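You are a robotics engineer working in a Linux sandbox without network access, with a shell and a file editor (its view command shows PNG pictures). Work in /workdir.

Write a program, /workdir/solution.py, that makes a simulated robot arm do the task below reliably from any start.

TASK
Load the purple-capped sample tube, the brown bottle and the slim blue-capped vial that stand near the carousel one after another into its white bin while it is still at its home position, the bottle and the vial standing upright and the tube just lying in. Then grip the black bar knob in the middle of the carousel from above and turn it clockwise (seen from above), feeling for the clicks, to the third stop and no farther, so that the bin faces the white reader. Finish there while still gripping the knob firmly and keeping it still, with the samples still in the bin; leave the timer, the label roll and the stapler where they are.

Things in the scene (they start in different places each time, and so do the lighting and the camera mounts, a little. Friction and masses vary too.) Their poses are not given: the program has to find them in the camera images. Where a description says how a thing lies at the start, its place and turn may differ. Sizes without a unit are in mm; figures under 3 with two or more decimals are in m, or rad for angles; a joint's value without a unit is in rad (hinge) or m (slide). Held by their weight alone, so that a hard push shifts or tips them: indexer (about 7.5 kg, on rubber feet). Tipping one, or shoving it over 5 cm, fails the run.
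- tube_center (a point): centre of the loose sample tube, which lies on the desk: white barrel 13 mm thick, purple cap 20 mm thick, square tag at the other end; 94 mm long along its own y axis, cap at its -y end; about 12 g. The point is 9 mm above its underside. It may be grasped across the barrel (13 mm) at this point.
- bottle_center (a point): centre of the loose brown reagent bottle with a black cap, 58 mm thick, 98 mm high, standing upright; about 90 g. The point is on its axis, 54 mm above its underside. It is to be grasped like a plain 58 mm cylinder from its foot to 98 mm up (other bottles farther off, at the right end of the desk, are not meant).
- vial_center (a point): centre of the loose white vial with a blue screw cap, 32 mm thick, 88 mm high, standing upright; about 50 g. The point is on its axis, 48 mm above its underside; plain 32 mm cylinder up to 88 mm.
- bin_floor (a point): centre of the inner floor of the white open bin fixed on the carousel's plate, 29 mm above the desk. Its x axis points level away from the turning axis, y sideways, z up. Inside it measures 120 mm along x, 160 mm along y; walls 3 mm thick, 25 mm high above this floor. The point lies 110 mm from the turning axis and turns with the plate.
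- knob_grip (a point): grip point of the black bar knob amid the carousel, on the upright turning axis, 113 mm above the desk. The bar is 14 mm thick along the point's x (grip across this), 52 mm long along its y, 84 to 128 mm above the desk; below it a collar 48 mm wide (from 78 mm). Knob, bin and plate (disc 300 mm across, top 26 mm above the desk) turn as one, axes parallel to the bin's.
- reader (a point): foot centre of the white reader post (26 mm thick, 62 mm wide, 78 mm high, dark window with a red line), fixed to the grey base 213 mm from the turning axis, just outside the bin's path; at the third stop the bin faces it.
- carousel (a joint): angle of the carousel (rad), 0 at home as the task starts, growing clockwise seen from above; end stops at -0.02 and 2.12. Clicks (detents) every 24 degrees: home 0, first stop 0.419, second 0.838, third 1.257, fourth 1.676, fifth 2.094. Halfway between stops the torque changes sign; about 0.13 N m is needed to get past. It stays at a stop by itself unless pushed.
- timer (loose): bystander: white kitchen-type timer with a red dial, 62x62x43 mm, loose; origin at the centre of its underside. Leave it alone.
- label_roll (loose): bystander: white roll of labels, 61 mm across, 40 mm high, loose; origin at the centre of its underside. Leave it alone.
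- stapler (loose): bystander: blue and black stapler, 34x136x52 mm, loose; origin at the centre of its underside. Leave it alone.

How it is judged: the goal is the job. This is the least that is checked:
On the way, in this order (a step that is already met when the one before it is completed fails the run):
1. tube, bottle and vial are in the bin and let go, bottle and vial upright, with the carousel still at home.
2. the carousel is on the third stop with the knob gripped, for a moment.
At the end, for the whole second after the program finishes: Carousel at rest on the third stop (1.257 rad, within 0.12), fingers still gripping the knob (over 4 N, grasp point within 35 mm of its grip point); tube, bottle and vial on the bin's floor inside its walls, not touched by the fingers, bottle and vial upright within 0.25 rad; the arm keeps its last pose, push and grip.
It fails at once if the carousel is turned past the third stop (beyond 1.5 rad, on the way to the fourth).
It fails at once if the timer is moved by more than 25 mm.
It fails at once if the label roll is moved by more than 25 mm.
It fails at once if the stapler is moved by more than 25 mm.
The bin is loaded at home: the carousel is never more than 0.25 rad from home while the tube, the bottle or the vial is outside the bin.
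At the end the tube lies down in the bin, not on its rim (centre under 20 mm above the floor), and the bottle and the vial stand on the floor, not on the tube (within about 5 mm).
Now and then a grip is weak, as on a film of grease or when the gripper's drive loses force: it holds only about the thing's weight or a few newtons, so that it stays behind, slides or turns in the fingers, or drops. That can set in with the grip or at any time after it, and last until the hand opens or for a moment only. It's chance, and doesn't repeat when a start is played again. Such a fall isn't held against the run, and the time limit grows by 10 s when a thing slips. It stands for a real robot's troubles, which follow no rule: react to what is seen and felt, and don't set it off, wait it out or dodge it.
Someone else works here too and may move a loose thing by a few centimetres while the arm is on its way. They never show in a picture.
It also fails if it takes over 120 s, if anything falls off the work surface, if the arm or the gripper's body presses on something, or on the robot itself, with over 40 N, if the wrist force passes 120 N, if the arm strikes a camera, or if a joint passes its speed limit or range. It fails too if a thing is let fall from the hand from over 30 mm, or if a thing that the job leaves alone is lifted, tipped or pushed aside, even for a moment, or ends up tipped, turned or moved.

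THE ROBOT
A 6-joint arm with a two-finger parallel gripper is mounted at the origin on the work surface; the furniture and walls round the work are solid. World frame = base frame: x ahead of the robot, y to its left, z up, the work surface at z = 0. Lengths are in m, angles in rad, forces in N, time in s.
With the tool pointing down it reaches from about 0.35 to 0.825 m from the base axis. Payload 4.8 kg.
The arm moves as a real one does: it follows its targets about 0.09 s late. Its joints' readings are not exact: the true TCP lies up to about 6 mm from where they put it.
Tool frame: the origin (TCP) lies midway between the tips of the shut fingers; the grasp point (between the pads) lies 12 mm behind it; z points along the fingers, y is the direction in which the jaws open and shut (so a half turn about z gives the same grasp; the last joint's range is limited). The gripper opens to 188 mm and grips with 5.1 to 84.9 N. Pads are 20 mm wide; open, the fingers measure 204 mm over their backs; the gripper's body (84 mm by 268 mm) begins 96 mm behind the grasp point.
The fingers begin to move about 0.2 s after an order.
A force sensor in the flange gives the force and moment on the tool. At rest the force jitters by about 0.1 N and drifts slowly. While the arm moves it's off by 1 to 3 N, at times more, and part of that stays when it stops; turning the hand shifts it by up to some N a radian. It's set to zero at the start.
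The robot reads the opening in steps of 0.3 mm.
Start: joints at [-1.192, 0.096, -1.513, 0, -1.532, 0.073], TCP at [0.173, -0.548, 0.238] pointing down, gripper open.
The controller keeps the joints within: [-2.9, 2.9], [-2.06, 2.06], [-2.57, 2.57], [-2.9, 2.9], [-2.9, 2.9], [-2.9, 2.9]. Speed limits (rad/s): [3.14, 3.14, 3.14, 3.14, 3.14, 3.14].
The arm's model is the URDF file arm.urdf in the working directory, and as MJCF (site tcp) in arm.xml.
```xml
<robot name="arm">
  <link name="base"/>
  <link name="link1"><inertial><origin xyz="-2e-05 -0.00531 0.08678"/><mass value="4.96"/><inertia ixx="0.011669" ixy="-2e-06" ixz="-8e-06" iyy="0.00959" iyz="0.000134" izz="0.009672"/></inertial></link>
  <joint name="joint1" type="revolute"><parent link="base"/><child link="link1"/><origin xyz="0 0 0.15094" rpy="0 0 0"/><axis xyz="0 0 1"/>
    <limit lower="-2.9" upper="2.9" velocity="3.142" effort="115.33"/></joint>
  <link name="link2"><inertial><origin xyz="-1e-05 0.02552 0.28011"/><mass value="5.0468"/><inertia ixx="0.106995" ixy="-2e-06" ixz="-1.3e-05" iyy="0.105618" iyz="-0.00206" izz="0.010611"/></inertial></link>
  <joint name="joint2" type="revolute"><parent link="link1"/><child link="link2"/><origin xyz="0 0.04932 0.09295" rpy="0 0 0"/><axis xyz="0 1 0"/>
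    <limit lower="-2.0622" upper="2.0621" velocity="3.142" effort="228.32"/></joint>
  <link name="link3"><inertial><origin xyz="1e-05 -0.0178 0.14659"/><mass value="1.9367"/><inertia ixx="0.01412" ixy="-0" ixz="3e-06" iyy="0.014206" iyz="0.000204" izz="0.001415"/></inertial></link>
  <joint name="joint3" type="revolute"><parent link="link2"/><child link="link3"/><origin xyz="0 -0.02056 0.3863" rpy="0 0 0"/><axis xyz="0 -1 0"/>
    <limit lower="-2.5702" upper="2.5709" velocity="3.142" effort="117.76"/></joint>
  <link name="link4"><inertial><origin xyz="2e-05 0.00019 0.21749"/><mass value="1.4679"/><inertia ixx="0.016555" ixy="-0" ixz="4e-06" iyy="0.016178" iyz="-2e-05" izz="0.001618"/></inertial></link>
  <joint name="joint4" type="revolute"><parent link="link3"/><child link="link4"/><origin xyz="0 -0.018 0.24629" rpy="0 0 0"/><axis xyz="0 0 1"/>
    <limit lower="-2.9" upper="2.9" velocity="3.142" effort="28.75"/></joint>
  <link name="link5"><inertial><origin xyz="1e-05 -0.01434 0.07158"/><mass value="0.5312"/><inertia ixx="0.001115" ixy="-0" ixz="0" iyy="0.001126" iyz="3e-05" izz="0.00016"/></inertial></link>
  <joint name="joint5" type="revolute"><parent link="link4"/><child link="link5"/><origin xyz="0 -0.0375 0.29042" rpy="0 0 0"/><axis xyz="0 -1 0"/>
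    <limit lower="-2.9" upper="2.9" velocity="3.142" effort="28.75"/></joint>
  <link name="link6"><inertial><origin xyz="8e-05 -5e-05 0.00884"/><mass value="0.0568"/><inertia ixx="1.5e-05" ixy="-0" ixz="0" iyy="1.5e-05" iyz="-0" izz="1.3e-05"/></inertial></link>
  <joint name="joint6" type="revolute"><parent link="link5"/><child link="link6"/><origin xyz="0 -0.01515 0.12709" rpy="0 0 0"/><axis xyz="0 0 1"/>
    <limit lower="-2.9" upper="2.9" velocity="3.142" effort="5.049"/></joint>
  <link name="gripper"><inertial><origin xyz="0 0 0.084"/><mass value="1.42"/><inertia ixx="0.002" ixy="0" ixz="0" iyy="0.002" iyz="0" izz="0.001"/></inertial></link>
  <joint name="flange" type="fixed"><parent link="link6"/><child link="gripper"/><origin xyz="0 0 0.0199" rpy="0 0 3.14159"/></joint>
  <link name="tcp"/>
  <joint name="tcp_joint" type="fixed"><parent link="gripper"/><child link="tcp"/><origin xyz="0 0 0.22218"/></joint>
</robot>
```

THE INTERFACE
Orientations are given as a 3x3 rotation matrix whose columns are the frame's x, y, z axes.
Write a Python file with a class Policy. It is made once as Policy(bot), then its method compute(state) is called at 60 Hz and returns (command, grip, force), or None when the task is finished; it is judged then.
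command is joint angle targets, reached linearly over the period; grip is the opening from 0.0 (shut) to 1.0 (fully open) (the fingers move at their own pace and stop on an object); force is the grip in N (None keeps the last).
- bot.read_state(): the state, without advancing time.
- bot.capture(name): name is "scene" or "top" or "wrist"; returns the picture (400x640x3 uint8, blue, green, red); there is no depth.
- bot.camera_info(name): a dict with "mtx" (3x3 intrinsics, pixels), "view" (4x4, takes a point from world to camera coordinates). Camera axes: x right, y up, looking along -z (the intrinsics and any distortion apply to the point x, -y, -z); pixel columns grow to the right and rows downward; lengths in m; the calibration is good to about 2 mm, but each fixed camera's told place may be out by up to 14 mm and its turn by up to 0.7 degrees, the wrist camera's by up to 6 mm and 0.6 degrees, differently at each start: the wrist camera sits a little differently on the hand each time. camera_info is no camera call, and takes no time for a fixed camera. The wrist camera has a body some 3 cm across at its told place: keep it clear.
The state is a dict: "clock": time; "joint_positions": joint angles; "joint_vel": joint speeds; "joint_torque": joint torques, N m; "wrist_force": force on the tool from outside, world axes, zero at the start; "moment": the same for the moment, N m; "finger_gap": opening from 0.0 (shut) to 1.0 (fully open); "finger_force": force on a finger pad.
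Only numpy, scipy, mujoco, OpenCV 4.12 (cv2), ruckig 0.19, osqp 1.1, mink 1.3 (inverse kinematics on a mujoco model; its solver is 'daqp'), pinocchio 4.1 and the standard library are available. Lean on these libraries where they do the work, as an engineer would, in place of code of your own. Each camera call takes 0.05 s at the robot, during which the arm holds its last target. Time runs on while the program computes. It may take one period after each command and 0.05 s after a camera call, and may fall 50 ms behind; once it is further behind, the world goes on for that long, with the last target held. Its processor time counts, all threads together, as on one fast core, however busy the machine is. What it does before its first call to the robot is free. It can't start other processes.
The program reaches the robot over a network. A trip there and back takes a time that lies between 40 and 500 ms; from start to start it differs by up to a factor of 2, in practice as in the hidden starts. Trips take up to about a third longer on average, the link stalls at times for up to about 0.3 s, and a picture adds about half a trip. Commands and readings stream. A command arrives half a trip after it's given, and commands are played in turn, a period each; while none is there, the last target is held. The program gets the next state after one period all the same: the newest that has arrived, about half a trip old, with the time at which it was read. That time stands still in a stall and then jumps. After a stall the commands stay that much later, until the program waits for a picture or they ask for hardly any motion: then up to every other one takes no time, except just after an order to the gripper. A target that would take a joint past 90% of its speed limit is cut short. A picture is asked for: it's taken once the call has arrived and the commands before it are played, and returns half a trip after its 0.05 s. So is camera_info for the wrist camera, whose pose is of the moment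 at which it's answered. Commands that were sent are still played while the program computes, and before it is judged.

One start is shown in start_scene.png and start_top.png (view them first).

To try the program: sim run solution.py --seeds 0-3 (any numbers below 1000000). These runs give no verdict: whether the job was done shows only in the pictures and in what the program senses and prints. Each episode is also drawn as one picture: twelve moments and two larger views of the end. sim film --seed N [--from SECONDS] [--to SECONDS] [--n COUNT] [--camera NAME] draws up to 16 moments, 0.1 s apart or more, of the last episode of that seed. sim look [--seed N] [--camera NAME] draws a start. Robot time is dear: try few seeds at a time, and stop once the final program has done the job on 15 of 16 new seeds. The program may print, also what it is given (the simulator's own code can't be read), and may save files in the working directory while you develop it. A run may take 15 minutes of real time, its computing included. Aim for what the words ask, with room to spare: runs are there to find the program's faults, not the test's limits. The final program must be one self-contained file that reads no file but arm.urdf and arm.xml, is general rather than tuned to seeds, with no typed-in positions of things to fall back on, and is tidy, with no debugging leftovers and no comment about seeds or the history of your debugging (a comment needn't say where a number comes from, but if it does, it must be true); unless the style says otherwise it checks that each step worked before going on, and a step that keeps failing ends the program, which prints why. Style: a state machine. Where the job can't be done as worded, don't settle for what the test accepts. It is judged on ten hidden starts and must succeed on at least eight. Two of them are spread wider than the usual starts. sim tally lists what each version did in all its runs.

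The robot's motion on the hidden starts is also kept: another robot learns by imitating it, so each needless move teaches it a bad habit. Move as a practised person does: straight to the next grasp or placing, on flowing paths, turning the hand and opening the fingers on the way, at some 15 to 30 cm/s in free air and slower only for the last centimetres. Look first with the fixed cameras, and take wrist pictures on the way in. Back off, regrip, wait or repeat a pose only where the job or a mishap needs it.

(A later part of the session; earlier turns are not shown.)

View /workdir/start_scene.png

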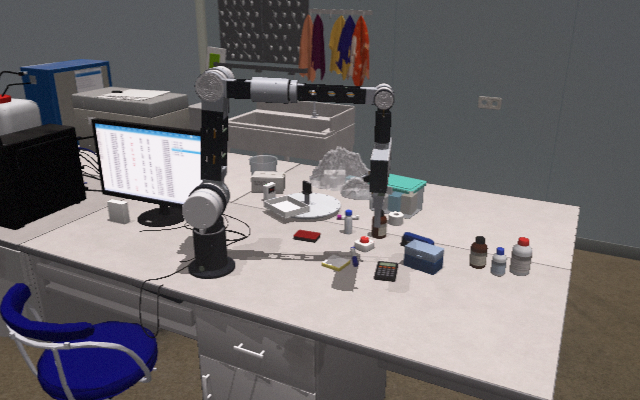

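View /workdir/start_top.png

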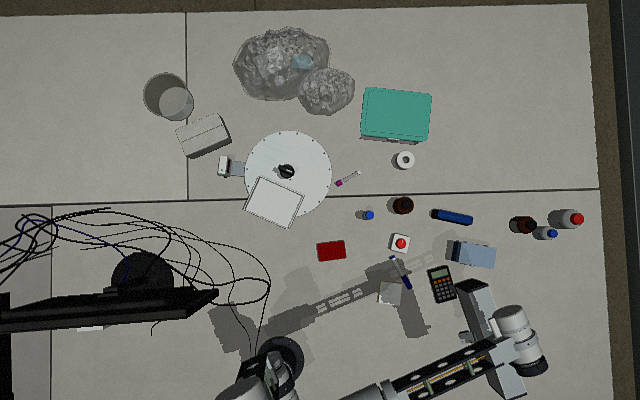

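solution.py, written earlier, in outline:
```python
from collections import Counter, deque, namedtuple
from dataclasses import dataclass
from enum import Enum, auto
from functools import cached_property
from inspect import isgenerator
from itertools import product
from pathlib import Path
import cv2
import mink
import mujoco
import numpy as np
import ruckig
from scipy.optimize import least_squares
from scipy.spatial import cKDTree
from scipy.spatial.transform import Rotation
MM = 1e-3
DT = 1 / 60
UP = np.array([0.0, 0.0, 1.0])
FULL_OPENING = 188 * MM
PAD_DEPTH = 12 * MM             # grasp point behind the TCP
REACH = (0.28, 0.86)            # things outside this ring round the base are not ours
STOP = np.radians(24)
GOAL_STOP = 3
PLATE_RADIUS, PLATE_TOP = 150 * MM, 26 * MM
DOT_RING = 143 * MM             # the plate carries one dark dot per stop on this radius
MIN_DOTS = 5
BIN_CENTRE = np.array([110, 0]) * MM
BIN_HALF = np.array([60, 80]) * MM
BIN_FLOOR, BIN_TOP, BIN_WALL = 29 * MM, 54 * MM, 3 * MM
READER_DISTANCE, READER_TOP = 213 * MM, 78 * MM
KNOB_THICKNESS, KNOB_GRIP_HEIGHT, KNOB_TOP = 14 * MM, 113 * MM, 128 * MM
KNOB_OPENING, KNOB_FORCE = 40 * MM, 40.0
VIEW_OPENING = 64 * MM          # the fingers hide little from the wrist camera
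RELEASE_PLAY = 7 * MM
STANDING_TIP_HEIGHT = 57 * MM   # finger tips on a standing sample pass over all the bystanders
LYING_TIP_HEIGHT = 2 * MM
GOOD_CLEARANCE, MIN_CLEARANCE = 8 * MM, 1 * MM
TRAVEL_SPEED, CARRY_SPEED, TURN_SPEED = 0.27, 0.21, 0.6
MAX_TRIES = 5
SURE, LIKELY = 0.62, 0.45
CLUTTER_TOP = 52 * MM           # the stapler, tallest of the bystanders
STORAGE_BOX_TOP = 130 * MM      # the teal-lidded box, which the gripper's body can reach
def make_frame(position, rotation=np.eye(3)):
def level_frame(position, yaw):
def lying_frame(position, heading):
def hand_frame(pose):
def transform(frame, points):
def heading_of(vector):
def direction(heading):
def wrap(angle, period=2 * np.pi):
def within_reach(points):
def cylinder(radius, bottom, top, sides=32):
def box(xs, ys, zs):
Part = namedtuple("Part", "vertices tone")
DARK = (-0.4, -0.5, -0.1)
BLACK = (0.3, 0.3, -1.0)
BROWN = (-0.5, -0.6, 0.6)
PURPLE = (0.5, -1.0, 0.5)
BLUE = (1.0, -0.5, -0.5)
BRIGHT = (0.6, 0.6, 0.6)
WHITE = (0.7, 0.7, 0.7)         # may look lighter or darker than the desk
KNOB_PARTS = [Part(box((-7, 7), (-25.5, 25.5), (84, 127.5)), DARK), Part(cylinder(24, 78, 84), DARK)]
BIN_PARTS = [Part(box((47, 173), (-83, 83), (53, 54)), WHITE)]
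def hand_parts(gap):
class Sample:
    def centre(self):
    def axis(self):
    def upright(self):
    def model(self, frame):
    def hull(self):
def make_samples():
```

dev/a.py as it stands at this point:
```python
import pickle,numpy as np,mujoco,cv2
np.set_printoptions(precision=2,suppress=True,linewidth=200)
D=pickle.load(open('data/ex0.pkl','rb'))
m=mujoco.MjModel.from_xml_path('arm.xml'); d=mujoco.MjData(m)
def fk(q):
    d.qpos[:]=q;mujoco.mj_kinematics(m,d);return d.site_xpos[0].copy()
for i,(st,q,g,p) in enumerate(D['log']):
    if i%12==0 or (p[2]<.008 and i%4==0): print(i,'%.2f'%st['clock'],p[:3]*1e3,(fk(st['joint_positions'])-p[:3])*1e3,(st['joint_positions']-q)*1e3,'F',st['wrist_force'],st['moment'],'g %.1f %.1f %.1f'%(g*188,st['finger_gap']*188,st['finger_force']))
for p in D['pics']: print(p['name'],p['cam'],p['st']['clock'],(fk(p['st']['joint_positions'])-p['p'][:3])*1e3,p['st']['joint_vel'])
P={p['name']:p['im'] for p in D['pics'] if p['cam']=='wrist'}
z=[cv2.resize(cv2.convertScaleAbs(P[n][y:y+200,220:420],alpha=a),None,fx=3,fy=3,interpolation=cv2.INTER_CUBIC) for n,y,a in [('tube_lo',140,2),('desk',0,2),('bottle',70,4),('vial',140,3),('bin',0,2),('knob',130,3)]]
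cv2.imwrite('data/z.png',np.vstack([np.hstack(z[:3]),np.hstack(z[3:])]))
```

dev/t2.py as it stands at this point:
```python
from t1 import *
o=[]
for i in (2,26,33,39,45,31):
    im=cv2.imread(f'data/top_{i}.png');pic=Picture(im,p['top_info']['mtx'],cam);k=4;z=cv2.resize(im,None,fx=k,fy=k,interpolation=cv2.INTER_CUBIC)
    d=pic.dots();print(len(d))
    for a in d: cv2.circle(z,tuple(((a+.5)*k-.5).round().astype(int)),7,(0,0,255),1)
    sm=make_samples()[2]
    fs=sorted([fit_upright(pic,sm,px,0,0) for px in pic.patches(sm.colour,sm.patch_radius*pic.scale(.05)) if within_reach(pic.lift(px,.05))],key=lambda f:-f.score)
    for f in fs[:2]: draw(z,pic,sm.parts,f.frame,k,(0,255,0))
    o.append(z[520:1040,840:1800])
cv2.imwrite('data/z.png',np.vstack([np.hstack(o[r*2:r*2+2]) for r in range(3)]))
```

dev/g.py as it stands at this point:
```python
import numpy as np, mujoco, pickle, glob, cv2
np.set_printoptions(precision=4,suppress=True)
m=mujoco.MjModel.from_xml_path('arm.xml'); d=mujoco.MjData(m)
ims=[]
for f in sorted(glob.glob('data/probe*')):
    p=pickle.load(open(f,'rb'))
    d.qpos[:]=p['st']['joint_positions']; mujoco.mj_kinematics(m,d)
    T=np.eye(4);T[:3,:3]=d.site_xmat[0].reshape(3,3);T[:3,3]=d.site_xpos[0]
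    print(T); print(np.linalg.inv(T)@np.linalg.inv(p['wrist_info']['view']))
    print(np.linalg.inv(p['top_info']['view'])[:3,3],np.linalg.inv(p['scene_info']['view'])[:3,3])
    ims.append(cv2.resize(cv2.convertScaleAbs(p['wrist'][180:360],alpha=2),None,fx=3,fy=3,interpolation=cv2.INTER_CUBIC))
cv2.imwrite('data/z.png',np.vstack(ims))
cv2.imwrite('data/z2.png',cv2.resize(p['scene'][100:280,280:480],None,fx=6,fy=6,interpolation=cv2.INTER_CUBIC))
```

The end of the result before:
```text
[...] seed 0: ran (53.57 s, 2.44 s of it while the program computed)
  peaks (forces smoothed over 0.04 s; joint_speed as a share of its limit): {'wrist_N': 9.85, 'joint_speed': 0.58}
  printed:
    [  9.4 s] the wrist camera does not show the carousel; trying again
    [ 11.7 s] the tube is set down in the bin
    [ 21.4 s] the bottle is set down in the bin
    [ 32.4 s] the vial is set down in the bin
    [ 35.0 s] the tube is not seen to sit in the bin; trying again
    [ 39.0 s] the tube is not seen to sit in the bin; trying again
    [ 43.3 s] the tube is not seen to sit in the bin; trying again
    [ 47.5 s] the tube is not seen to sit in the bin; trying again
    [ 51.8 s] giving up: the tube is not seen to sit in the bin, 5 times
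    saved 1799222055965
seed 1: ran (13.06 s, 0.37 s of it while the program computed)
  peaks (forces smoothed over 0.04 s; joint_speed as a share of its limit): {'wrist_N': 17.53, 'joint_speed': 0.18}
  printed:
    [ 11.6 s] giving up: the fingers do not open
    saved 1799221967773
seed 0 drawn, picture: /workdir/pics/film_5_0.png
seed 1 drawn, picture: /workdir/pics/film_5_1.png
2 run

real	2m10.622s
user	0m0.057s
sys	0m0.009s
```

```bash
cd /workdir; cat > dev/show.py <<'E'
import sys,pickle,glob; sys.path.insert(0,'.')
from solution import *
np.set_printoptions(precision=1,suppress=True,linewidth=200); cv2.setNumThreads(1)
m=mujoco.MjModel.from_xml_path('arm.xml'); d=mujoco.MjData(m)
def fk(q):
    d.qpos[:]=q;mujoco.mj_kinematics(m,d);return make_frame(d.site_xpos[0],d.site_xmat[0].reshape(3,3))
def load(tag): return pickle.load(open(glob.glob(f'data/run_*{tag}.pkl')[0],'rb'))
def picture(D,q,mount=None):
    if q['cam']=='top': return Picture(q['im'],*D['top'])
    H=fk(q['st']['joint_positions']);pic=Picture(q['im'],D['K'],H@(D['mount'] if mount is None else mount));pic.hide([a.vertices for a in hand_parts(q['st']['finger_gap']*.188)],H);return pic
def draw(z,pic,parts,fr,k=1,col=(0,0,255)):
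    for a in pic.outline(parts,fr).pixels:
        x,y=((a+.5)*k-.5).round().astype(int);z[y,x]=col
def trace(D,a,b,step=6):
    for i,(st,c,p,ph,t) in enumerate(D['log']):
        if a<=st['clock']<=b and i%step==0: print('%.2f'%st['clock'],ph,p[:3]*1e3,(fk(st['joint_positions'])[:3,3])*1e3,'F',st['wrist_force'],'M',st['moment']*100,'g %.1f %.1f %.1f'%(c[1]*188,st['finger_gap']*188,st['finger_force']))
if __name__=='__main__':
    D=load(sys.argv[1])
    if len(sys.argv)>3: trace(D,*map(float,sys.argv[2:4]),*map(int,sys.argv[4:]));sys.exit()
    print(' '.join('%.1f:%s'%(e[1],e[2]) for e in D['ev']));o=[];SM=make_samples()
    for q in D['pics'][2:]:
        pic=picture(D,q);z=cv2.convertScaleAbs(q['im'],alpha=170/pic.brightness);A=q.get('after')
        if A:
            draw(z,pic,BIN_PARTS+KNOB_PARTS,A['car']);s=''
            for sm in SM:
                f=A['fr'][sm.name]
                if q['phase']=='check_bin' and q['sample']==sm.name: f=fk(q['st']['joint_positions'])@A['held']
                draw(z,pic,sm.model(f),f,1,(0,255,0));s+=' %s %s %.2f'%(sm.name[0],f[:3,3]*1e3,pic.score(sm.model(f),f))
            print('%.1f'%q['st']['clock'],q['phase'],'desk %.1f'%(A['desk']*1e3),A['car'][:2,3]*1e3,'%.1f'%np.degrees(heading_of(A['car'][:3,0])),s)
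        cv2.putText(z,'%.1f %s %s'%(q['st']['clock'],q['phase'],q['sample']),(5,335),0,.6,(0,255,255));o.append(z[:345])
    o=o[:15];o+=[0*o[0]]*(-len(o)%3)
    cv2.imwrite('data/z.png',np.vstack([np.hstack(o[r:r+3]) for r in range(0,len(o),3)]))
E
python3 dev/show.py 5965; python3 dev/show.py 7773 7.5 12
```

View /workdir/data/z.png

```text
0.0:survey 1.2:choose 1.2:approach 3.7:sight 4.2:grasp 5.9:carry 8.9:check_bin 9.4:check_bin 9.9:set_down 11.7:choose 11.7:approach 13.8:sight 14.3:grasp 15.9:carry 19.0:check_bin 19.6:set_down 21.4:choose 21.4:approach 24.1:sight 24.8:grasp 26.5:carry 29.7:check_bin 30.4:set_down 32.4:choose 32.4:approach_knob 34.4:sight_knob 35.0:choose 35.0:approach 36.6:sight 37.2:choose 37.2:approach_knob 38.6:sight_knob 39.0:choose 39.0:approach 40.8:sight 41.2:choose 41.2:approach_knob 42.7:sight_knob 43.3:choose 43.3:approach 44.9:sight 45.5:choose 45.5:approach_knob 47.0:sight_knob 47.5:choose 47.5:approach 49.3:sight 49.8:choose 49.8:approach_knob 51.3:sight_knob
4.2 sight desk -7.0 [545.1  46.9] 143.8  t [ 644.8 -288.7    2. ] 0.58 b [ 427.2 -326.1   49. ] 0.00 v [ 483.8 -397.    44. ] 0.00
9.4 check_bin desk -7.0 [545.1  46.9] 143.8  t [425.8  72.4 110.6] 0.49 b [ 427.2 -326.1   49. ] 0.00 v [ 483.8 -397.    44. ] 0.00
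9.9 check_bin desk -3.1 [543.3  42.4] 144.8  t [426.4  72.6 109.9] 0.50 b [ 427.2 -326.1   49. ] 0.00 v [ 483.8 -397.    44. ] 0.00
14.3 sight desk -3.1 [543.3  42.4] 144.8  t [425.2  65.8  34.9] 0.00 b [ 429.5 -330.7   45.9] 0.68 v [ 487.6 -399.7   40.9] 0.93
19.6 check_bin desk -4.0 [543.3  42.3] 145.0  t [427.1  65.7  34. ] 0.71 b [490.1 127.7 134.3] 0.20 v [ 487.6 -399.7   40.9] 0.00
24.8 sight desk -4.0 [543.3  42.3] 145.0  t [427.1  65.7  34. ] 0.00 b [490.7 126.7  74. ] 0.00 v [ 485.7 -397.7   40. ] 0.95
30.4 check_bin desk -4.0 [543.3  42.3] 145.0  t [427.2  66.   34. ] 0.60 b [491.9 129.   74. ] 0.58 v [422.1 117.8 128.7] 0.02
35.0 sight_knob desk -7.1 [542.3  43.6] 144.8  t [486.1  24.2  27.9] 0.61 b [491.2 130.5  70.9] 0.15 v [416.7 119.   65.9] 0.51
37.2 sight desk -7.1 [542.3  43.6] 144.8  t [426.2  66.4  30.9] 0.78 b [491.2 130.5  70.9] 0.30 v [416.7 119.   65.9] 0.00
39.0 sight_knob desk -7.2 [543.   43.5] 145.2  t [487.2  23.3  27.8] 0.66 b [491.3 130.   70.8] 0.14 v [417.  118.1  65.8] 0.52
41.2 sight desk -7.2 [543.   43.5] 145.2  t [425.   66.3  30.8] 0.78 b [491.3 130.   70.8] 0.60 v [417.  118.1  65.8] 0.00
43.3 sight_knob desk -8.1 [541.9  44.1] 145.1  t [486.   23.7  26.9] 0.66 b [490.2 130.6  69.9] 0.15 v [415.6 118.6  64.9] 0.49
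45.5 sight desk -8.1 [541.9  44.1] 145.1  t [425.1  66.4  29.9] 0.73 b [490.2 130.6  69.9] 0.28 v [415.6 118.6  64.9] 0.00
47.5 sight_knob desk -7.0 [542.4  43.5] 145.0  t [486.5  23.   28. ] 0.66 b [491.  130.2  71. ] 0.15 v [416.5 118.4  66. ] 0.49
49.8 sight desk -7.0 [542.4  43.5] 145.0  t [425.2  66.   31. ] 0.81 b [491.  130.2  71. ] 0.69 v [416.5 118.4  66. ] 0.00
7.85 set_down [525.5 -72.6 102.4] [525.8 -70.1 103.5] F [1.6 3.  0.2] M [ 1.6 -1.8  5.6] g 0.0 12.7 12.0
7.99 set_down [525.5 -73.4  96.1] [525.7 -70.2 103.3] F [2.1 3.1 0.6] M [ 2.1 -2.6  6.4] g 0.0 12.7 12.0
8.09 set_down [525.5 -73.4  83.4] [525.6 -70.8 103.3] F [1.7 3.  0.5] M [ 1.6 -2.6  5.8] g 0.0 12.7 12.0
8.19 set_down [525.5 -73.4  68.7] [525.4 -71.7 102.8] F [1.7 3.8 0.2] M [ 1.9 -2.1  6.7] g 0.0 12.7 12.0
8.22 set_down [525.5 -73.4  55.3] [525.3 -72.1 102.5] F [ 1.5  3.7 -0.2] M [ 1.2 -0.2  6.3] g 0.0 12.7 12.0
8.38 set_down [525.5 -73.4  44.5] [527.3 -73.4  89.6] F [1.7 3.4 1.2] M [ 2.3 -3.1  7.4] g 0.0 12.7 12.0
8.47 set_down [525.5 -73.4  36.1] [527.4 -73.5  76.7] F [ 2.   3.1 -0. ] M [ 0.5 -4.6  5.9] g 0.0 12.7 12.0
8.59 set_down [525.5 -73.4  30.2] [525.9 -73.5  60.5] F [ 1.8  3.6 -0.7] M [ 1.1 -4.1  6.9] g 0.0 12.7 12.0
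8.68 set_down [525.5 -73.4  26.8] [525.3 -73.5  53.4] F [1.3 3.  1.1] M [ 1.  -0.1  5.9] g 0.0 12.7 12.0
8.78 set_down [525.5 -73.4  25.9] [525.3 -73.4  43.4] F [ 1.6  3.2 -0.5] M [ 1.3 -0.8  6.7] g 0.0 12.7 12.0
8.88 set_down [525.5 -73.4  25.5] [525.2 -73.4  34.7] F [ 1.5  2.9 -0.3] M [ 2.7 -2.8  5.2] g 0.0 12.7 12.0
8.96 set_down [525.5 -73.4  25. ] [525.3 -73.4  30.5] F [ 1.2  3.4 -0.6] M [ 1.8 -1.9  5.7] g 0.0 12.7 12.0
9.07 set_down [525.5 -73.4  24.5] [525.4 -73.4  26.7] F [ 1.6  2.8 -0.3] M [ 1.5 -2.6  6.4] g 0.0 12.7 12.0
9.18 set_down [525.5 -73.4  24. ] [525.5 -73.5  25.9] F [1.9 2.8 0.6] M [1.8 0.4 6.1] g 0.0 12.7 12.0
9.28 set_down [525.5 -73.4  23.5] [525.6 -73.5  25.8] F [1.6 3.3 2.3] M [4.  1.9 5.8] g 0.0 12.7 12.8
9.38 set_down [525.5 -73.4  24.3] [525.6 -73.5  25.7] F [1.4 3.1 5. ] M [2.2 2.8 5.7] g 27.0 12.7 14.0
9.49 set_down [525.5 -73.4  25.7] [525.5 -73.6  25.6] F [1.7 3.4 7.7] M [1.  2.9 5.6] g 27.0 12.7 15.4
9.58 set_down [525.5 -73.4  25.8] [525.6 -73.6  25.6] F [0.8 3.2 9.8] M [-1.2 24.1  4.5] g 27.0 12.7 16.3
9.68 set_down [525.5 -73.4  25.8] [525.6 -73.6  25.6] F [ 0.8  3.3 10. ] M [-1.6 24.6  6. ] g 27.0 12.7 16.4
9.78 set_down [525.5 -73.4  25.8] [526.1 -73.   25.6] F [2.4 6.8 9.8] M [88.2 -4.8  5.6] g 27.0 15.2 4.7
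9.89 set_down [525.5 -73.4  25.8] [528.4 -71.   25.6] F [ 2.7 12.5 13. ] M [200.3 -13.4   1.4] g 27.0 25.7 6.6
9.96 set_down [525.5 -73.4  25.8] [528.6 -70.8  25.7] F [ 2.3 12.7 13.7] M [214.1 -12.5   1.9] g 27.0 26.6 6.8
10.07 set_down [525.5 -73.4  25.8] [528.7 -70.7  25.7] F [ 2.5 13.5 13.7] M [236.3 -15.3  -0. ] g 27.0 26.9 7.0
10.19 set_down [525.5 -73.4  25.8] [528.7 -70.7  25.7] F [ 2.6 13.6 13.8] M [236.6 -15.8   1.6] g 27.0 26.9 7.0
10.29 set_down [525.5 -73.4  25.8] [528.7 -70.7  25.6] F [ 2.8 13.4 13.9] M [237.3 -14.6   0.8] g 27.0 26.9 7.0
10.39 set_down [525.5 -73.4  25.8] [528.7 -70.7  25.7] F [ 2.4 13.4 13.7] M [235.8 -15.    1.4] g 27.0 26.9 7.0
10.49 set_down [525.5 -73.4  25.8] [528.7 -70.7  25.7] F [ 2.3 13.4 13.8] M [236.3 -15.8   1.9] g 27.0 26.9 7.0
10.59 set_down [525.5 -73.4  25.8] [528.7 -70.7  25.7] F [ 2.4 13.4 13.9] M [237.2 -14.    0.1] g 27.0 26.9 7.0
10.68 set_down [525.5 -73.4  25.8] [528.7 -70.7  25.7] F [ 2.4 13.3 14. ] M [235.1 -14.9   0.8] g 27.0 26.9 7.0
10.77 set_down [525.5 -73.4  25.8] [528.7 -70.7  25.7] F [ 2.8 13.1 13.9] M [236.4 -14.6   1.8] g 27.0 26.9 7.0
10.88 set_down [525.5 -73.4  25.8] [528.7 -70.7  25.7] F [ 2.9 13.2 14.1] M [237.1 -15.    2. ] g 27.0 26.9 7.0
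10.99 set_down [525.5 -73.4  25.8] [528.7 -70.7  25.6] F [ 2.9 13.3 13.7] M [237.1 -15.4   2.3] g 27.0 26.9 7.0
11.08 set_down [525.5 -73.4  25.8] [528.7 -70.7  25.7] F [ 2.4 13.5 14.4] M [235.7 -15.3   0.5] g 27.0 26.9 7.0
11.18 set_down [525.5 -73.4  25.8] [528.7 -70.7  25.7] F [ 2.7 13.3 13.9] M [236.3 -15.    1.7] g 27.0 26.9 7.0
11.22 set_down [525.5 -73.4  25.8] [528.7 -70.7  25.7] F [ 2.5 13.1 13.9] M [237.3 -14.8   1.6] g 27.0 26.9 7.0
11.38 set_down [525.5 -73.4  25.8] [528.7 -70.7  25.7] F [ 2.9 13.3 14. ] M [237.3 -15.3   1. ] g 27.0 26.9 7.0
11.49 set_down [525.5 -73.4  25.8] [528.7 -70.7  25.7] F [ 2.6 13.4 13.8] M [236.9 -14.8   1.9] g 27.0 26.9 7.0
```

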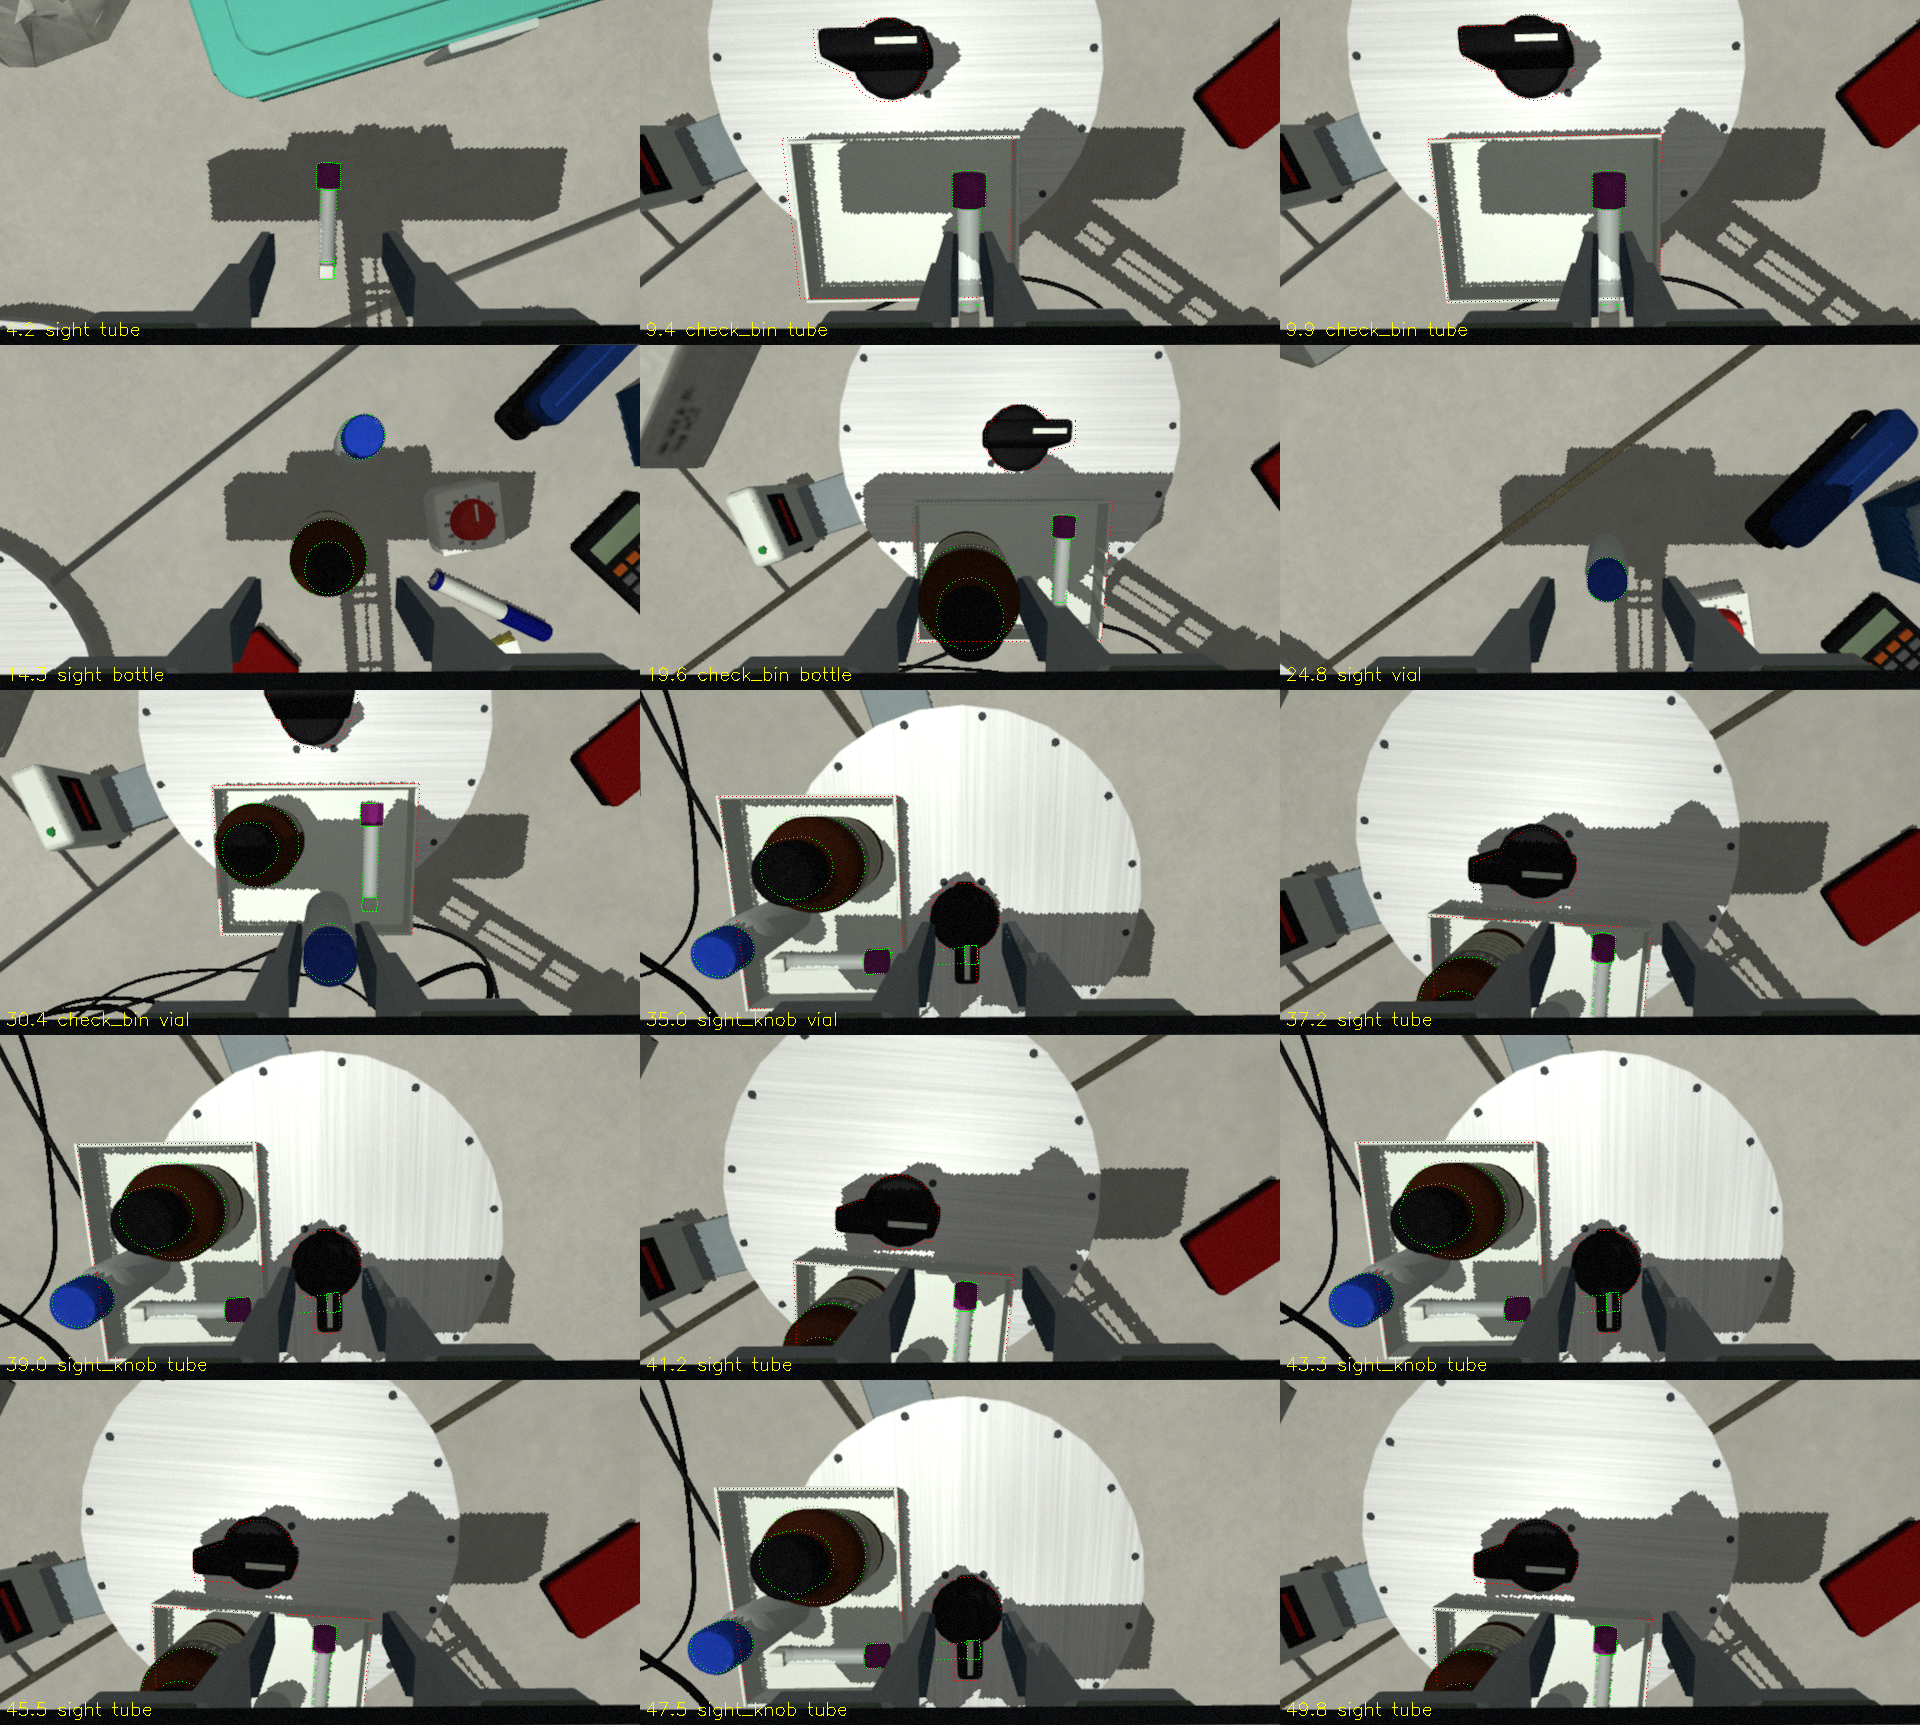

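```bash
cd /workdir; cat > dev/bundle.py <<'E'
from show import *
np.set_printoptions(precision=2)
D=load('5965');p=pickle.load(open(sorted(glob.glob('data/probe*'))[1],'rb'))
M0=np.linalg.inv(fk(p['st']['joint_positions']))@np.linalg.inv(p['wrist_info']['view'])*[1,-1,-1,1]
def rep(M): return (M[:3,3]-M0[:3,3])*1e3,np.degrees(Rotation.from_matrix(M0[:3,:3].T@M[:3,:3]).as_rotvec())
print('mount',*rep(D['mount']))
ring=np.array([direction(k*STOP)*DOT_RING+PLATE_TOP*UP for k in range(15)]);obs=[]
E0=pickle.load(open('data/ex0.pkl','rb'))
for q in D['pics'][2:]+[a for a in E0['pics'] if a['cam']=='wrist']:
    pic=picture(D,q);px=pic.dots();e=pic.project(transform(level_frame([.543,.043,-.005],np.radians(145)),ring))
    dd,k=cKDTree(px).query(e);ok=(dd<5)&pic.in_sight(e)
    if ok.sum()>=3:
        r=find_dot_ring(pic,0,.005);print(q.get('phase',q.get('name')),ok.sum(),None if r is None else r[:3,3]*1e3,q['st']['joint_vel'])
        obs.append((q['st']['joint_positions'],np.flatnonzero(ok),px[k[ok]]))
def res(x,sig):
    x=x*sig;M=D['mount']@make_frame(x[:3],cv2.Rodrigues(x[3:6])[0]);C=level_frame(np.array([.543,.043,-.005])+x[6:9],np.radians(145)+x[9]);r=[]
    for qq,k,px in obs:
        cam=fk(qq+x[10:16])@M;l=(transform(C,ring[k]*[1+x[16],1+x[16],1])-cam[:3,3])@cam[:3,:3];u=l[:,:2]/l[:,2:];u=u*(1+x[18]*(u**2).sum(1,keepdims=True))
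        r.append((u*D['K'][0,0]*(1+x[17])+D['K'][:2,2]-px).ravel()/.3)
    return np.concatenate(r+[x/sig])
for name,sig in [('none',[1e-9]*6+[.02]*4+[1e-9]*9),('mount',[.003]*3+[.01]*3+[.02]*4+[1e-9]*9),('mount+q',[.003]*3+[.01]*3+[.02]*4+[.005]*6+[1e-9]*3),('k1',[.0005]*3+[.003]*3+[.02]*4+[.003]*6+[1e-9,1e-9,.1]),('all',[.001]*3+[.005]*3+[.02]*4+[.005]*6+[.01,.01,.1])]:
    sig=np.array(sig);s=least_squares(res,np.zeros(19),args=(sig,),loss='soft_l1');x=s.x*sig
    print(name,'rms %.2f'%(np.sqrt(np.mean(s.fun[:-19]**2))*.3),'t',x[:3]*1e3,'r',np.degrees(x[3:6]),'C',x[6:9]*1e3,'q',x[10:16]*1e3,'R,f,k1 %',x[16:]*100)
E
python3 dev/bundle.py; python3 dev/show.py 7773 4.4 5.6 6;python3 dev/show.py 5965 4.8 6.2 8;  python3 dev/show.py 5965 10.8 11.9 8; python3 dev/show.py 5965 20.4 21.6 8; python3 dev/show.py 5965 31.2 32.6 8;python3 dev/show.py 7773
```

```text
mount [ 3.61 -1.88  0.58] [0.16 0.23 0.35]
check_bin 6 None [-0.   -0.   -0.01 -0.    0.02  0.  ]
check_bin 6 None [-0. -0.  0. -0.  0. -0.]
check_bin 9 [543.32  42.27  -3.94] [0.   0.01 0.   0.   0.   0.  ]
check_bin 7 None [-0.    0.02  0.01 -0.   -0.    0.  ]
sight_knob 8 [542.27  43.63  -7.05] [ 0.01  0.   -0.    0.    0.01  0.01]
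sight 7 [544.8   41.68  -2.32] [-0.01 -0.01  0.   -0.    0.01  0.  ]
sight_knob 8 [542.99  43.48  -7.12] [ 0.01  0.02  0.    0.   -0.01 -0.  ]
sight 8 [542.93  41.14  -5.16] [-0.01 -0.01 -0.02 -0.    0.01  0.  ]
sight_knob 8 [541.86  44.06  -8.1 ] [ 0.01  0.01 -0.    0.   -0.    0.  ]
sight 9 [543.21  41.55  -5.01] [-0.01 -0.01 -0.02  0.    0.02 -0.  ]
sight_knob 7 [542.41  43.48  -7.  ] [ 0.01  0.02 -0.    0.    0.    0.  ]
sight 8 [542.77  41.47  -5.22] [-0.01 -0.02 -0.02  0.    0.01 -0.  ]
sight_knob 8 [541.9   43.74  -7.81] [ 0.01  0.02 -0.    0.    0.    0.  ]
tube_hi_now 3 None [ 0.  0.  0.  0. -0. -0.]
tube_hi 3 None [-0.  0.  0. -0. -0. -0.]
bin 9 [543.54  42.32  -3.65] [-0.  0.  0.  0. -0. -0.]
knob 8 [543.03  44.56  -5.77] [0.02 0.   0.   0.   0.   0.01]
none rms 1.69 t [ 0.  0. -0.] r [0. 0. 0.] C [-0.42 -0.1  -0.2 ] q [-0. -0.  0.  0.  0.  0.] R,f,k1 % [0. 0. 0.]
mount rms 1.32 t [0.39 1.66 2.05] r [ 0.02 -0.    0.33] C [-1.85 -0.73 -1.85] q [ 0. -0. -0. -0.  0.  0.] R,f,k1 % [0. 0. 0.]
mount+q rms 1.17 t [-0.53  1.95  1.26] r [0.12 0.14 0.47] C [ 0.18 -1.   12.68] q [  0.65 -28.08  -2.96  -2.35  -6.68   1.35] R,f,k1 % [0. 0. 0.]
k1 rms 1.15 t [-0.    2.47  0.13] r [0.16 0.03 0.37] C [-0.64 -1.99 13.32] q [  0.26 -29.25  -3.8   -3.71  -7.96   4.23] R,f,k1 % [0.   0.   0.78]
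all rms 1.09 t [0.37 0.62 0.08] r [ 0.17 -0.05  0.24] C [-5.53 -3.32 -4.59] q [  0.77 -29.33 -14.78  -5.25  -4.15   6.07] R,f,k1 % [-0.23  4.2   1.02]
4.47 grasp [ 445.5 -292.    -0. ] [ 446.7 -295.4   37.3] F [-0.1  0.1  0.7] M [-2.8 -1.  -1.6] g 28.0 28.2 0.0
4.57 grasp [ 445.5 -292.    -3.7] [ 446.6 -295.9   24.2] F [0.4 0.2 0. ] M [2.3 1.3 1.3] g 28.0 27.9 0.0
4.67 grasp [ 445.5 -292.    -5. ] [ 445. -295.   13.] F [ 0.1 -0.1 -0.4] M [ 1.5  0.9 -0.3] g 28.0 27.9 0.0
4.75 grasp [ 445.5 -292.    -5. ] [ 444.7 -294.7    5.9] F [0.2 0.3 0.4] M [-2.   0.2 -0.2] g 0.0 27.9 0.0
4.87 grasp [ 445.5 -292.    -5. ] [ 444.9 -293.8   -1. ] F [ 0.3 -0.1 -0. ] M [-1.1 -0.  -0.6] g 0.0 27.9 0.0
4.95 grasp [ 445.5 -292.    -5. ] [ 445.1 -293.2   -3.7] F [0.3 0.1 0.6] M [-8.4  5.8 -0.5] g 0.0 27.9 1.7
5.05 grasp [ 445.5 -292.    -5. ] [ 445.5 -292.9   -3.7] F [-1.  -0.8  7.2] M [-12.5   7.3   1.1] g 0.0 27.9 3.7
5.15 grasp [ 445.5 -292.    -5. ] [ 445.5 -292.9   -3.7] F [-0.2 -0.5  5.2] M [-15.7  15.3  -0.9] g 0.0 27.9 2.0
5.27 carry [ 445.5 -292.    -5. ] [ 444.2 -292.6   -3.7] F [-1.9 -0.   6.7] M [-44.1  57.3   0.4] g 0.0 12.7 13.6
5.36 carry [ 445.5 -292.    -3.6] [ 444.3 -292.6   -3.7] F [-1.   0.1  6.3] M [-8.4 23.5  1.4] g 0.0 12.7 14.6
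5.46 carry [ 445.5 -292.     4. ] [ 444.3 -292.7   -3.7] F [-0.8  0.1  6.3] M [-2.6 20.6  0.1] g 0.0 12.7 14.7
5.57 carry [ 445.5 -292.    18.6] [ 444.3 -292.7   -3.7] F [-0.7  0.5  6.8] M [ 1.1 18.7 -0.7] g 0.0 12.7 14.7
4.86 grasp [ 644.8 -288.7   15. ] [ 647.8 -289.4   65.1] F [-5.1 -1.7 -0.9] M [-4.2 17.9  3.7] g 28.0 50.7 0.0
4.94 grasp [ 644.8 -288.7    3.9] [ 644.5 -288.1   56.6] F [-4.9 -0.8  1. ] M [-1.9 18.8  3. ] g 28.0 33.9 0.0
5.12 grasp [ 644.8 -288.7   -2.8] [ 645.5 -288.9   30.6] F [-6.  -1.4 -0.7] M [-5.2 14.8  3.7] g 28.0 28.2 0.0
5.25 grasp [ 644.8 -288.7   -5. ] [ 645.  -288.9   15.4] F [-5.3 -2.4 -0.2] M [-3.4 16.9  3.5] g 28.0 27.9 0.0
5.36 grasp [ 644.8 -288.7   -5. ] [ 644.8 -288.9    5.8] F [-5.1 -0.9  0.4] M [-2.5 16.2  3.5] g 0.0 27.9 0.0
5.52 grasp [ 644.8 -288.7   -5. ] [ 644.9 -288.9   -1.2] F [-5.2 -1.6  0.6] M [-4.3 12.9  3.3] g 0.0 27.9 0.0
5.67 grasp [ 644.8 -288.7   -5. ] [ 644.7 -288.9   -4.7] F [-5.  -1.1  0.2] M [-2.8 18.   3.8] g 0.0 27.9 0.0
5.77 grasp [ 644.8 -288.7   -5. ] [ 644.9 -288.9   -4.8] F [-4.9 -1.1 -0.1] M [-2.9 16.9  4.8] g 0.0 27.9 0.0
5.92 carry [ 644.8 -288.7   -5. ] [ 644.9 -288.9   -4.8] F [-4.8 -1.2  0.2] M [-4.7 17.1  4. ] g 0.0 12.7 12.0
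6.03 carry [ 644.8 -288.7   -2. ] [ 644.9 -288.9   -4.8] F [-4.8 -1.1  0.2] M [-3.4 16.6  3.6] g 0.0 12.7 12.0
6.17 carry [ 644.8 -288.7   13.2] [ 644.9 -288.9   -4.8] F [-5.3 -1.   0.4] M [-5.5 17.2  2.3] g 0.0 12.7 12.0
10.83 set_down [426.3  65.4  28.1] [426.   65.7  47.9] F [-4.3 -0.7 -0.4] M [-0.9 11.6  2.8] g 0.0 12.7 12.0
10.97 set_down [426.3  65.4  27.5] [426.2  65.4  36.4] F [-3.9 -1.  -0.3] M [-1.6 11.5  1.6] g 0.0 12.7 12.0
11.12 set_down [426.3  65.4  26.8] [426.3  65.3  29.8] F [-4.1 -0.7  3.5] M [ 5.6 23.1  3.1] g 0.0 12.7 12.0
11.26 set_down [426.3  65.4  27.9] [426.7  65.5  28.7] F [-5.5 -0.5  4.2] M [ 6.2 40.   2. ] g 27.0 12.7 12.0
11.36 set_down [426.3  65.4  29.5] [426.8  65.5  28.5] F [-6.3 -0.1  6.9] M [ 5.2 56.   3.2] g 27.0 12.7 12.0
11.51 set_down [426.3  65.4  29.5] [427.1  65.6  28.4] F [-6.5  0.1  9.3] M [12.5 67.7  3.1] g 27.0 12.7 12.0
11.64 set_down [426.3  65.4  29.5] [427.1  65.6  28.4] F [-6.9 -0.1  9.7] M [12.3 66.9  2.1] g 27.0 12.7 12.0
11.78 approach [426.3  65.4  30.4] [429.6  66.2  28.1] F [-2.1  0.1  2.9] M [ 20.7 -50.7  10.6] g 27.0 25.7 2.3
20.48 set_down [490.5 127.   82.2] [491.5 127.2 110.3] F [-4.4 -0.6 -1.2] M [-0.8 12.5  2. ] g 0.0 57.6 22.0
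20.64 set_down [490.5 127.   81.8] [490.8 126.9  94.4] F [-3.7 -1.1 -1.5] M [-3.1 11.   1.8] g 0.0 57.6 22.0
20.77 set_down [490.5 127.   81.2] [490.7 126.8  86.6] F [-4.5 -0.3 -1.1] M [ 0.2 11.1  2.4] g 0.0 57.6 22.0
20.87 set_down [490.5 127.   81.1] [490.9 126.7  84.1] F [-4.1 -0.4  3.9] M [ 1.3 18.   2.2] g 72.0 57.6 22.0
21.01 set_down [490.5 127.   83.9] [490.5 126.7  83.5] F [-4.4  0.5  6.3] M [ 7.9 22.2  2. ] g 72.0 57.6 22.0
21.17 set_down [490.5 127.   84.2] [490.4 126.7  83.5] F [-4.2  0.7  9.3] M [12.6 26.5  3.2] g 72.0 57.6 22.0
21.31 set_down [490.5 127.   84.2] [490.3 126.7  83.4] F [-4.5  0.7  9.8] M [13.5 28.   3.6] g 72.0 57.6 22.0
21.43 set_down [490.5 127.   84.2] [490.4 126.7  82.1] F [-4.   0.2 -2.7] M [ 3.4 12.4  2.1] g 72.0 62.7 0.0
21.54 approach [490.5 127.   86.3] [490.3 126.6  82.2] F [-4.1 -0.3 -1.4] M [ 0.1 10.   2.4] g 72.0 70.9 0.0
31.32 set_down [422.7 117.2  86.5] [423.9 117.6 120. ] F [-4.  -0.5 -0.1] M [-0.7 12.7  2.3] g 0.0 31.7 16.0
31.46 set_down [422.7 117.2  82.6] [423.  117.2 103.3] F [-4.8 -0.1 -0.1] M [-0.6 14.4  3.2] g 0.0 31.7 16.0
31.59 set_down [422.7 117.2  82.1] [422.7 117.1  92.8] F [-4.1 -0.4 -0.1] M [-1.5 12.   2.8] g 0.0 31.7 16.0
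31.73 set_down [422.7 117.2  81.4] [422.8 117.1  85.3] F [-3.7 -0.4  3.3] M [-8.5 12.7  3.2] g 0.0 31.7 16.0
31.82 set_down [422.7 117.2  83.1] [422.5 117.1  83.9] F [-4.5  0.1  6.4] M [10.6 14.2  4. ] g 46.0 31.7 16.0
31.82 set_down [422.7 117.2  85. ] [422.5 117.1  83.9] F [-4.5  0.1  6.4] M [10.6 14.2  4. ] g 46.0 31.7 16.0
32.08 set_down [422.7 117.2  85. ] [422.8 117.2  83.9] F [-4.9  0.2  8.9] M [12.4 38.7  1. ] g 46.0 31.7 16.0
32.20 set_down [422.7 117.2  85. ] [422.9 117.3  83.9] F [-5.   0.2  9.2] M [13.3 40.6  1. ] g 46.0 31.7 16.0
32.38 set_down [422.7 117.2  85. ] [423.  117.3  83.3] F [-3.5 -0.6 -0.1] M [-2.2  6.7  2. ] g 46.0 34.5 0.0
32.53 approach_knob [422.7 117.2  86.4] [422.3 117.2  83.1] F [-4.1 -0.4 -1.4] M [ 0.7 14.8  1.9] g 46.0 45.3 0.0
0.0:survey 1.2:choose 1.2:approach 3.1:sight 3.5:grasp 5.3:carry 7.4:check_bin 7.8:set_down
3.5 sight desk -7.0 [645.6 -71.2] 156.2  t [ 445.5 -292.     2. ] 0.55 b [ 495.4 -517.4   49. ] 0.00 v [ 591.4 -370.2   44. ] 0.43
7.8 check_bin desk -6.4 [645.7 -71.8] 156.7  t [525.7 -70.  109.5] 0.13 b [ 495.4 -517.4   49. ] 0.00 v [ 591.4 -370.2   44. ] 0.00
```

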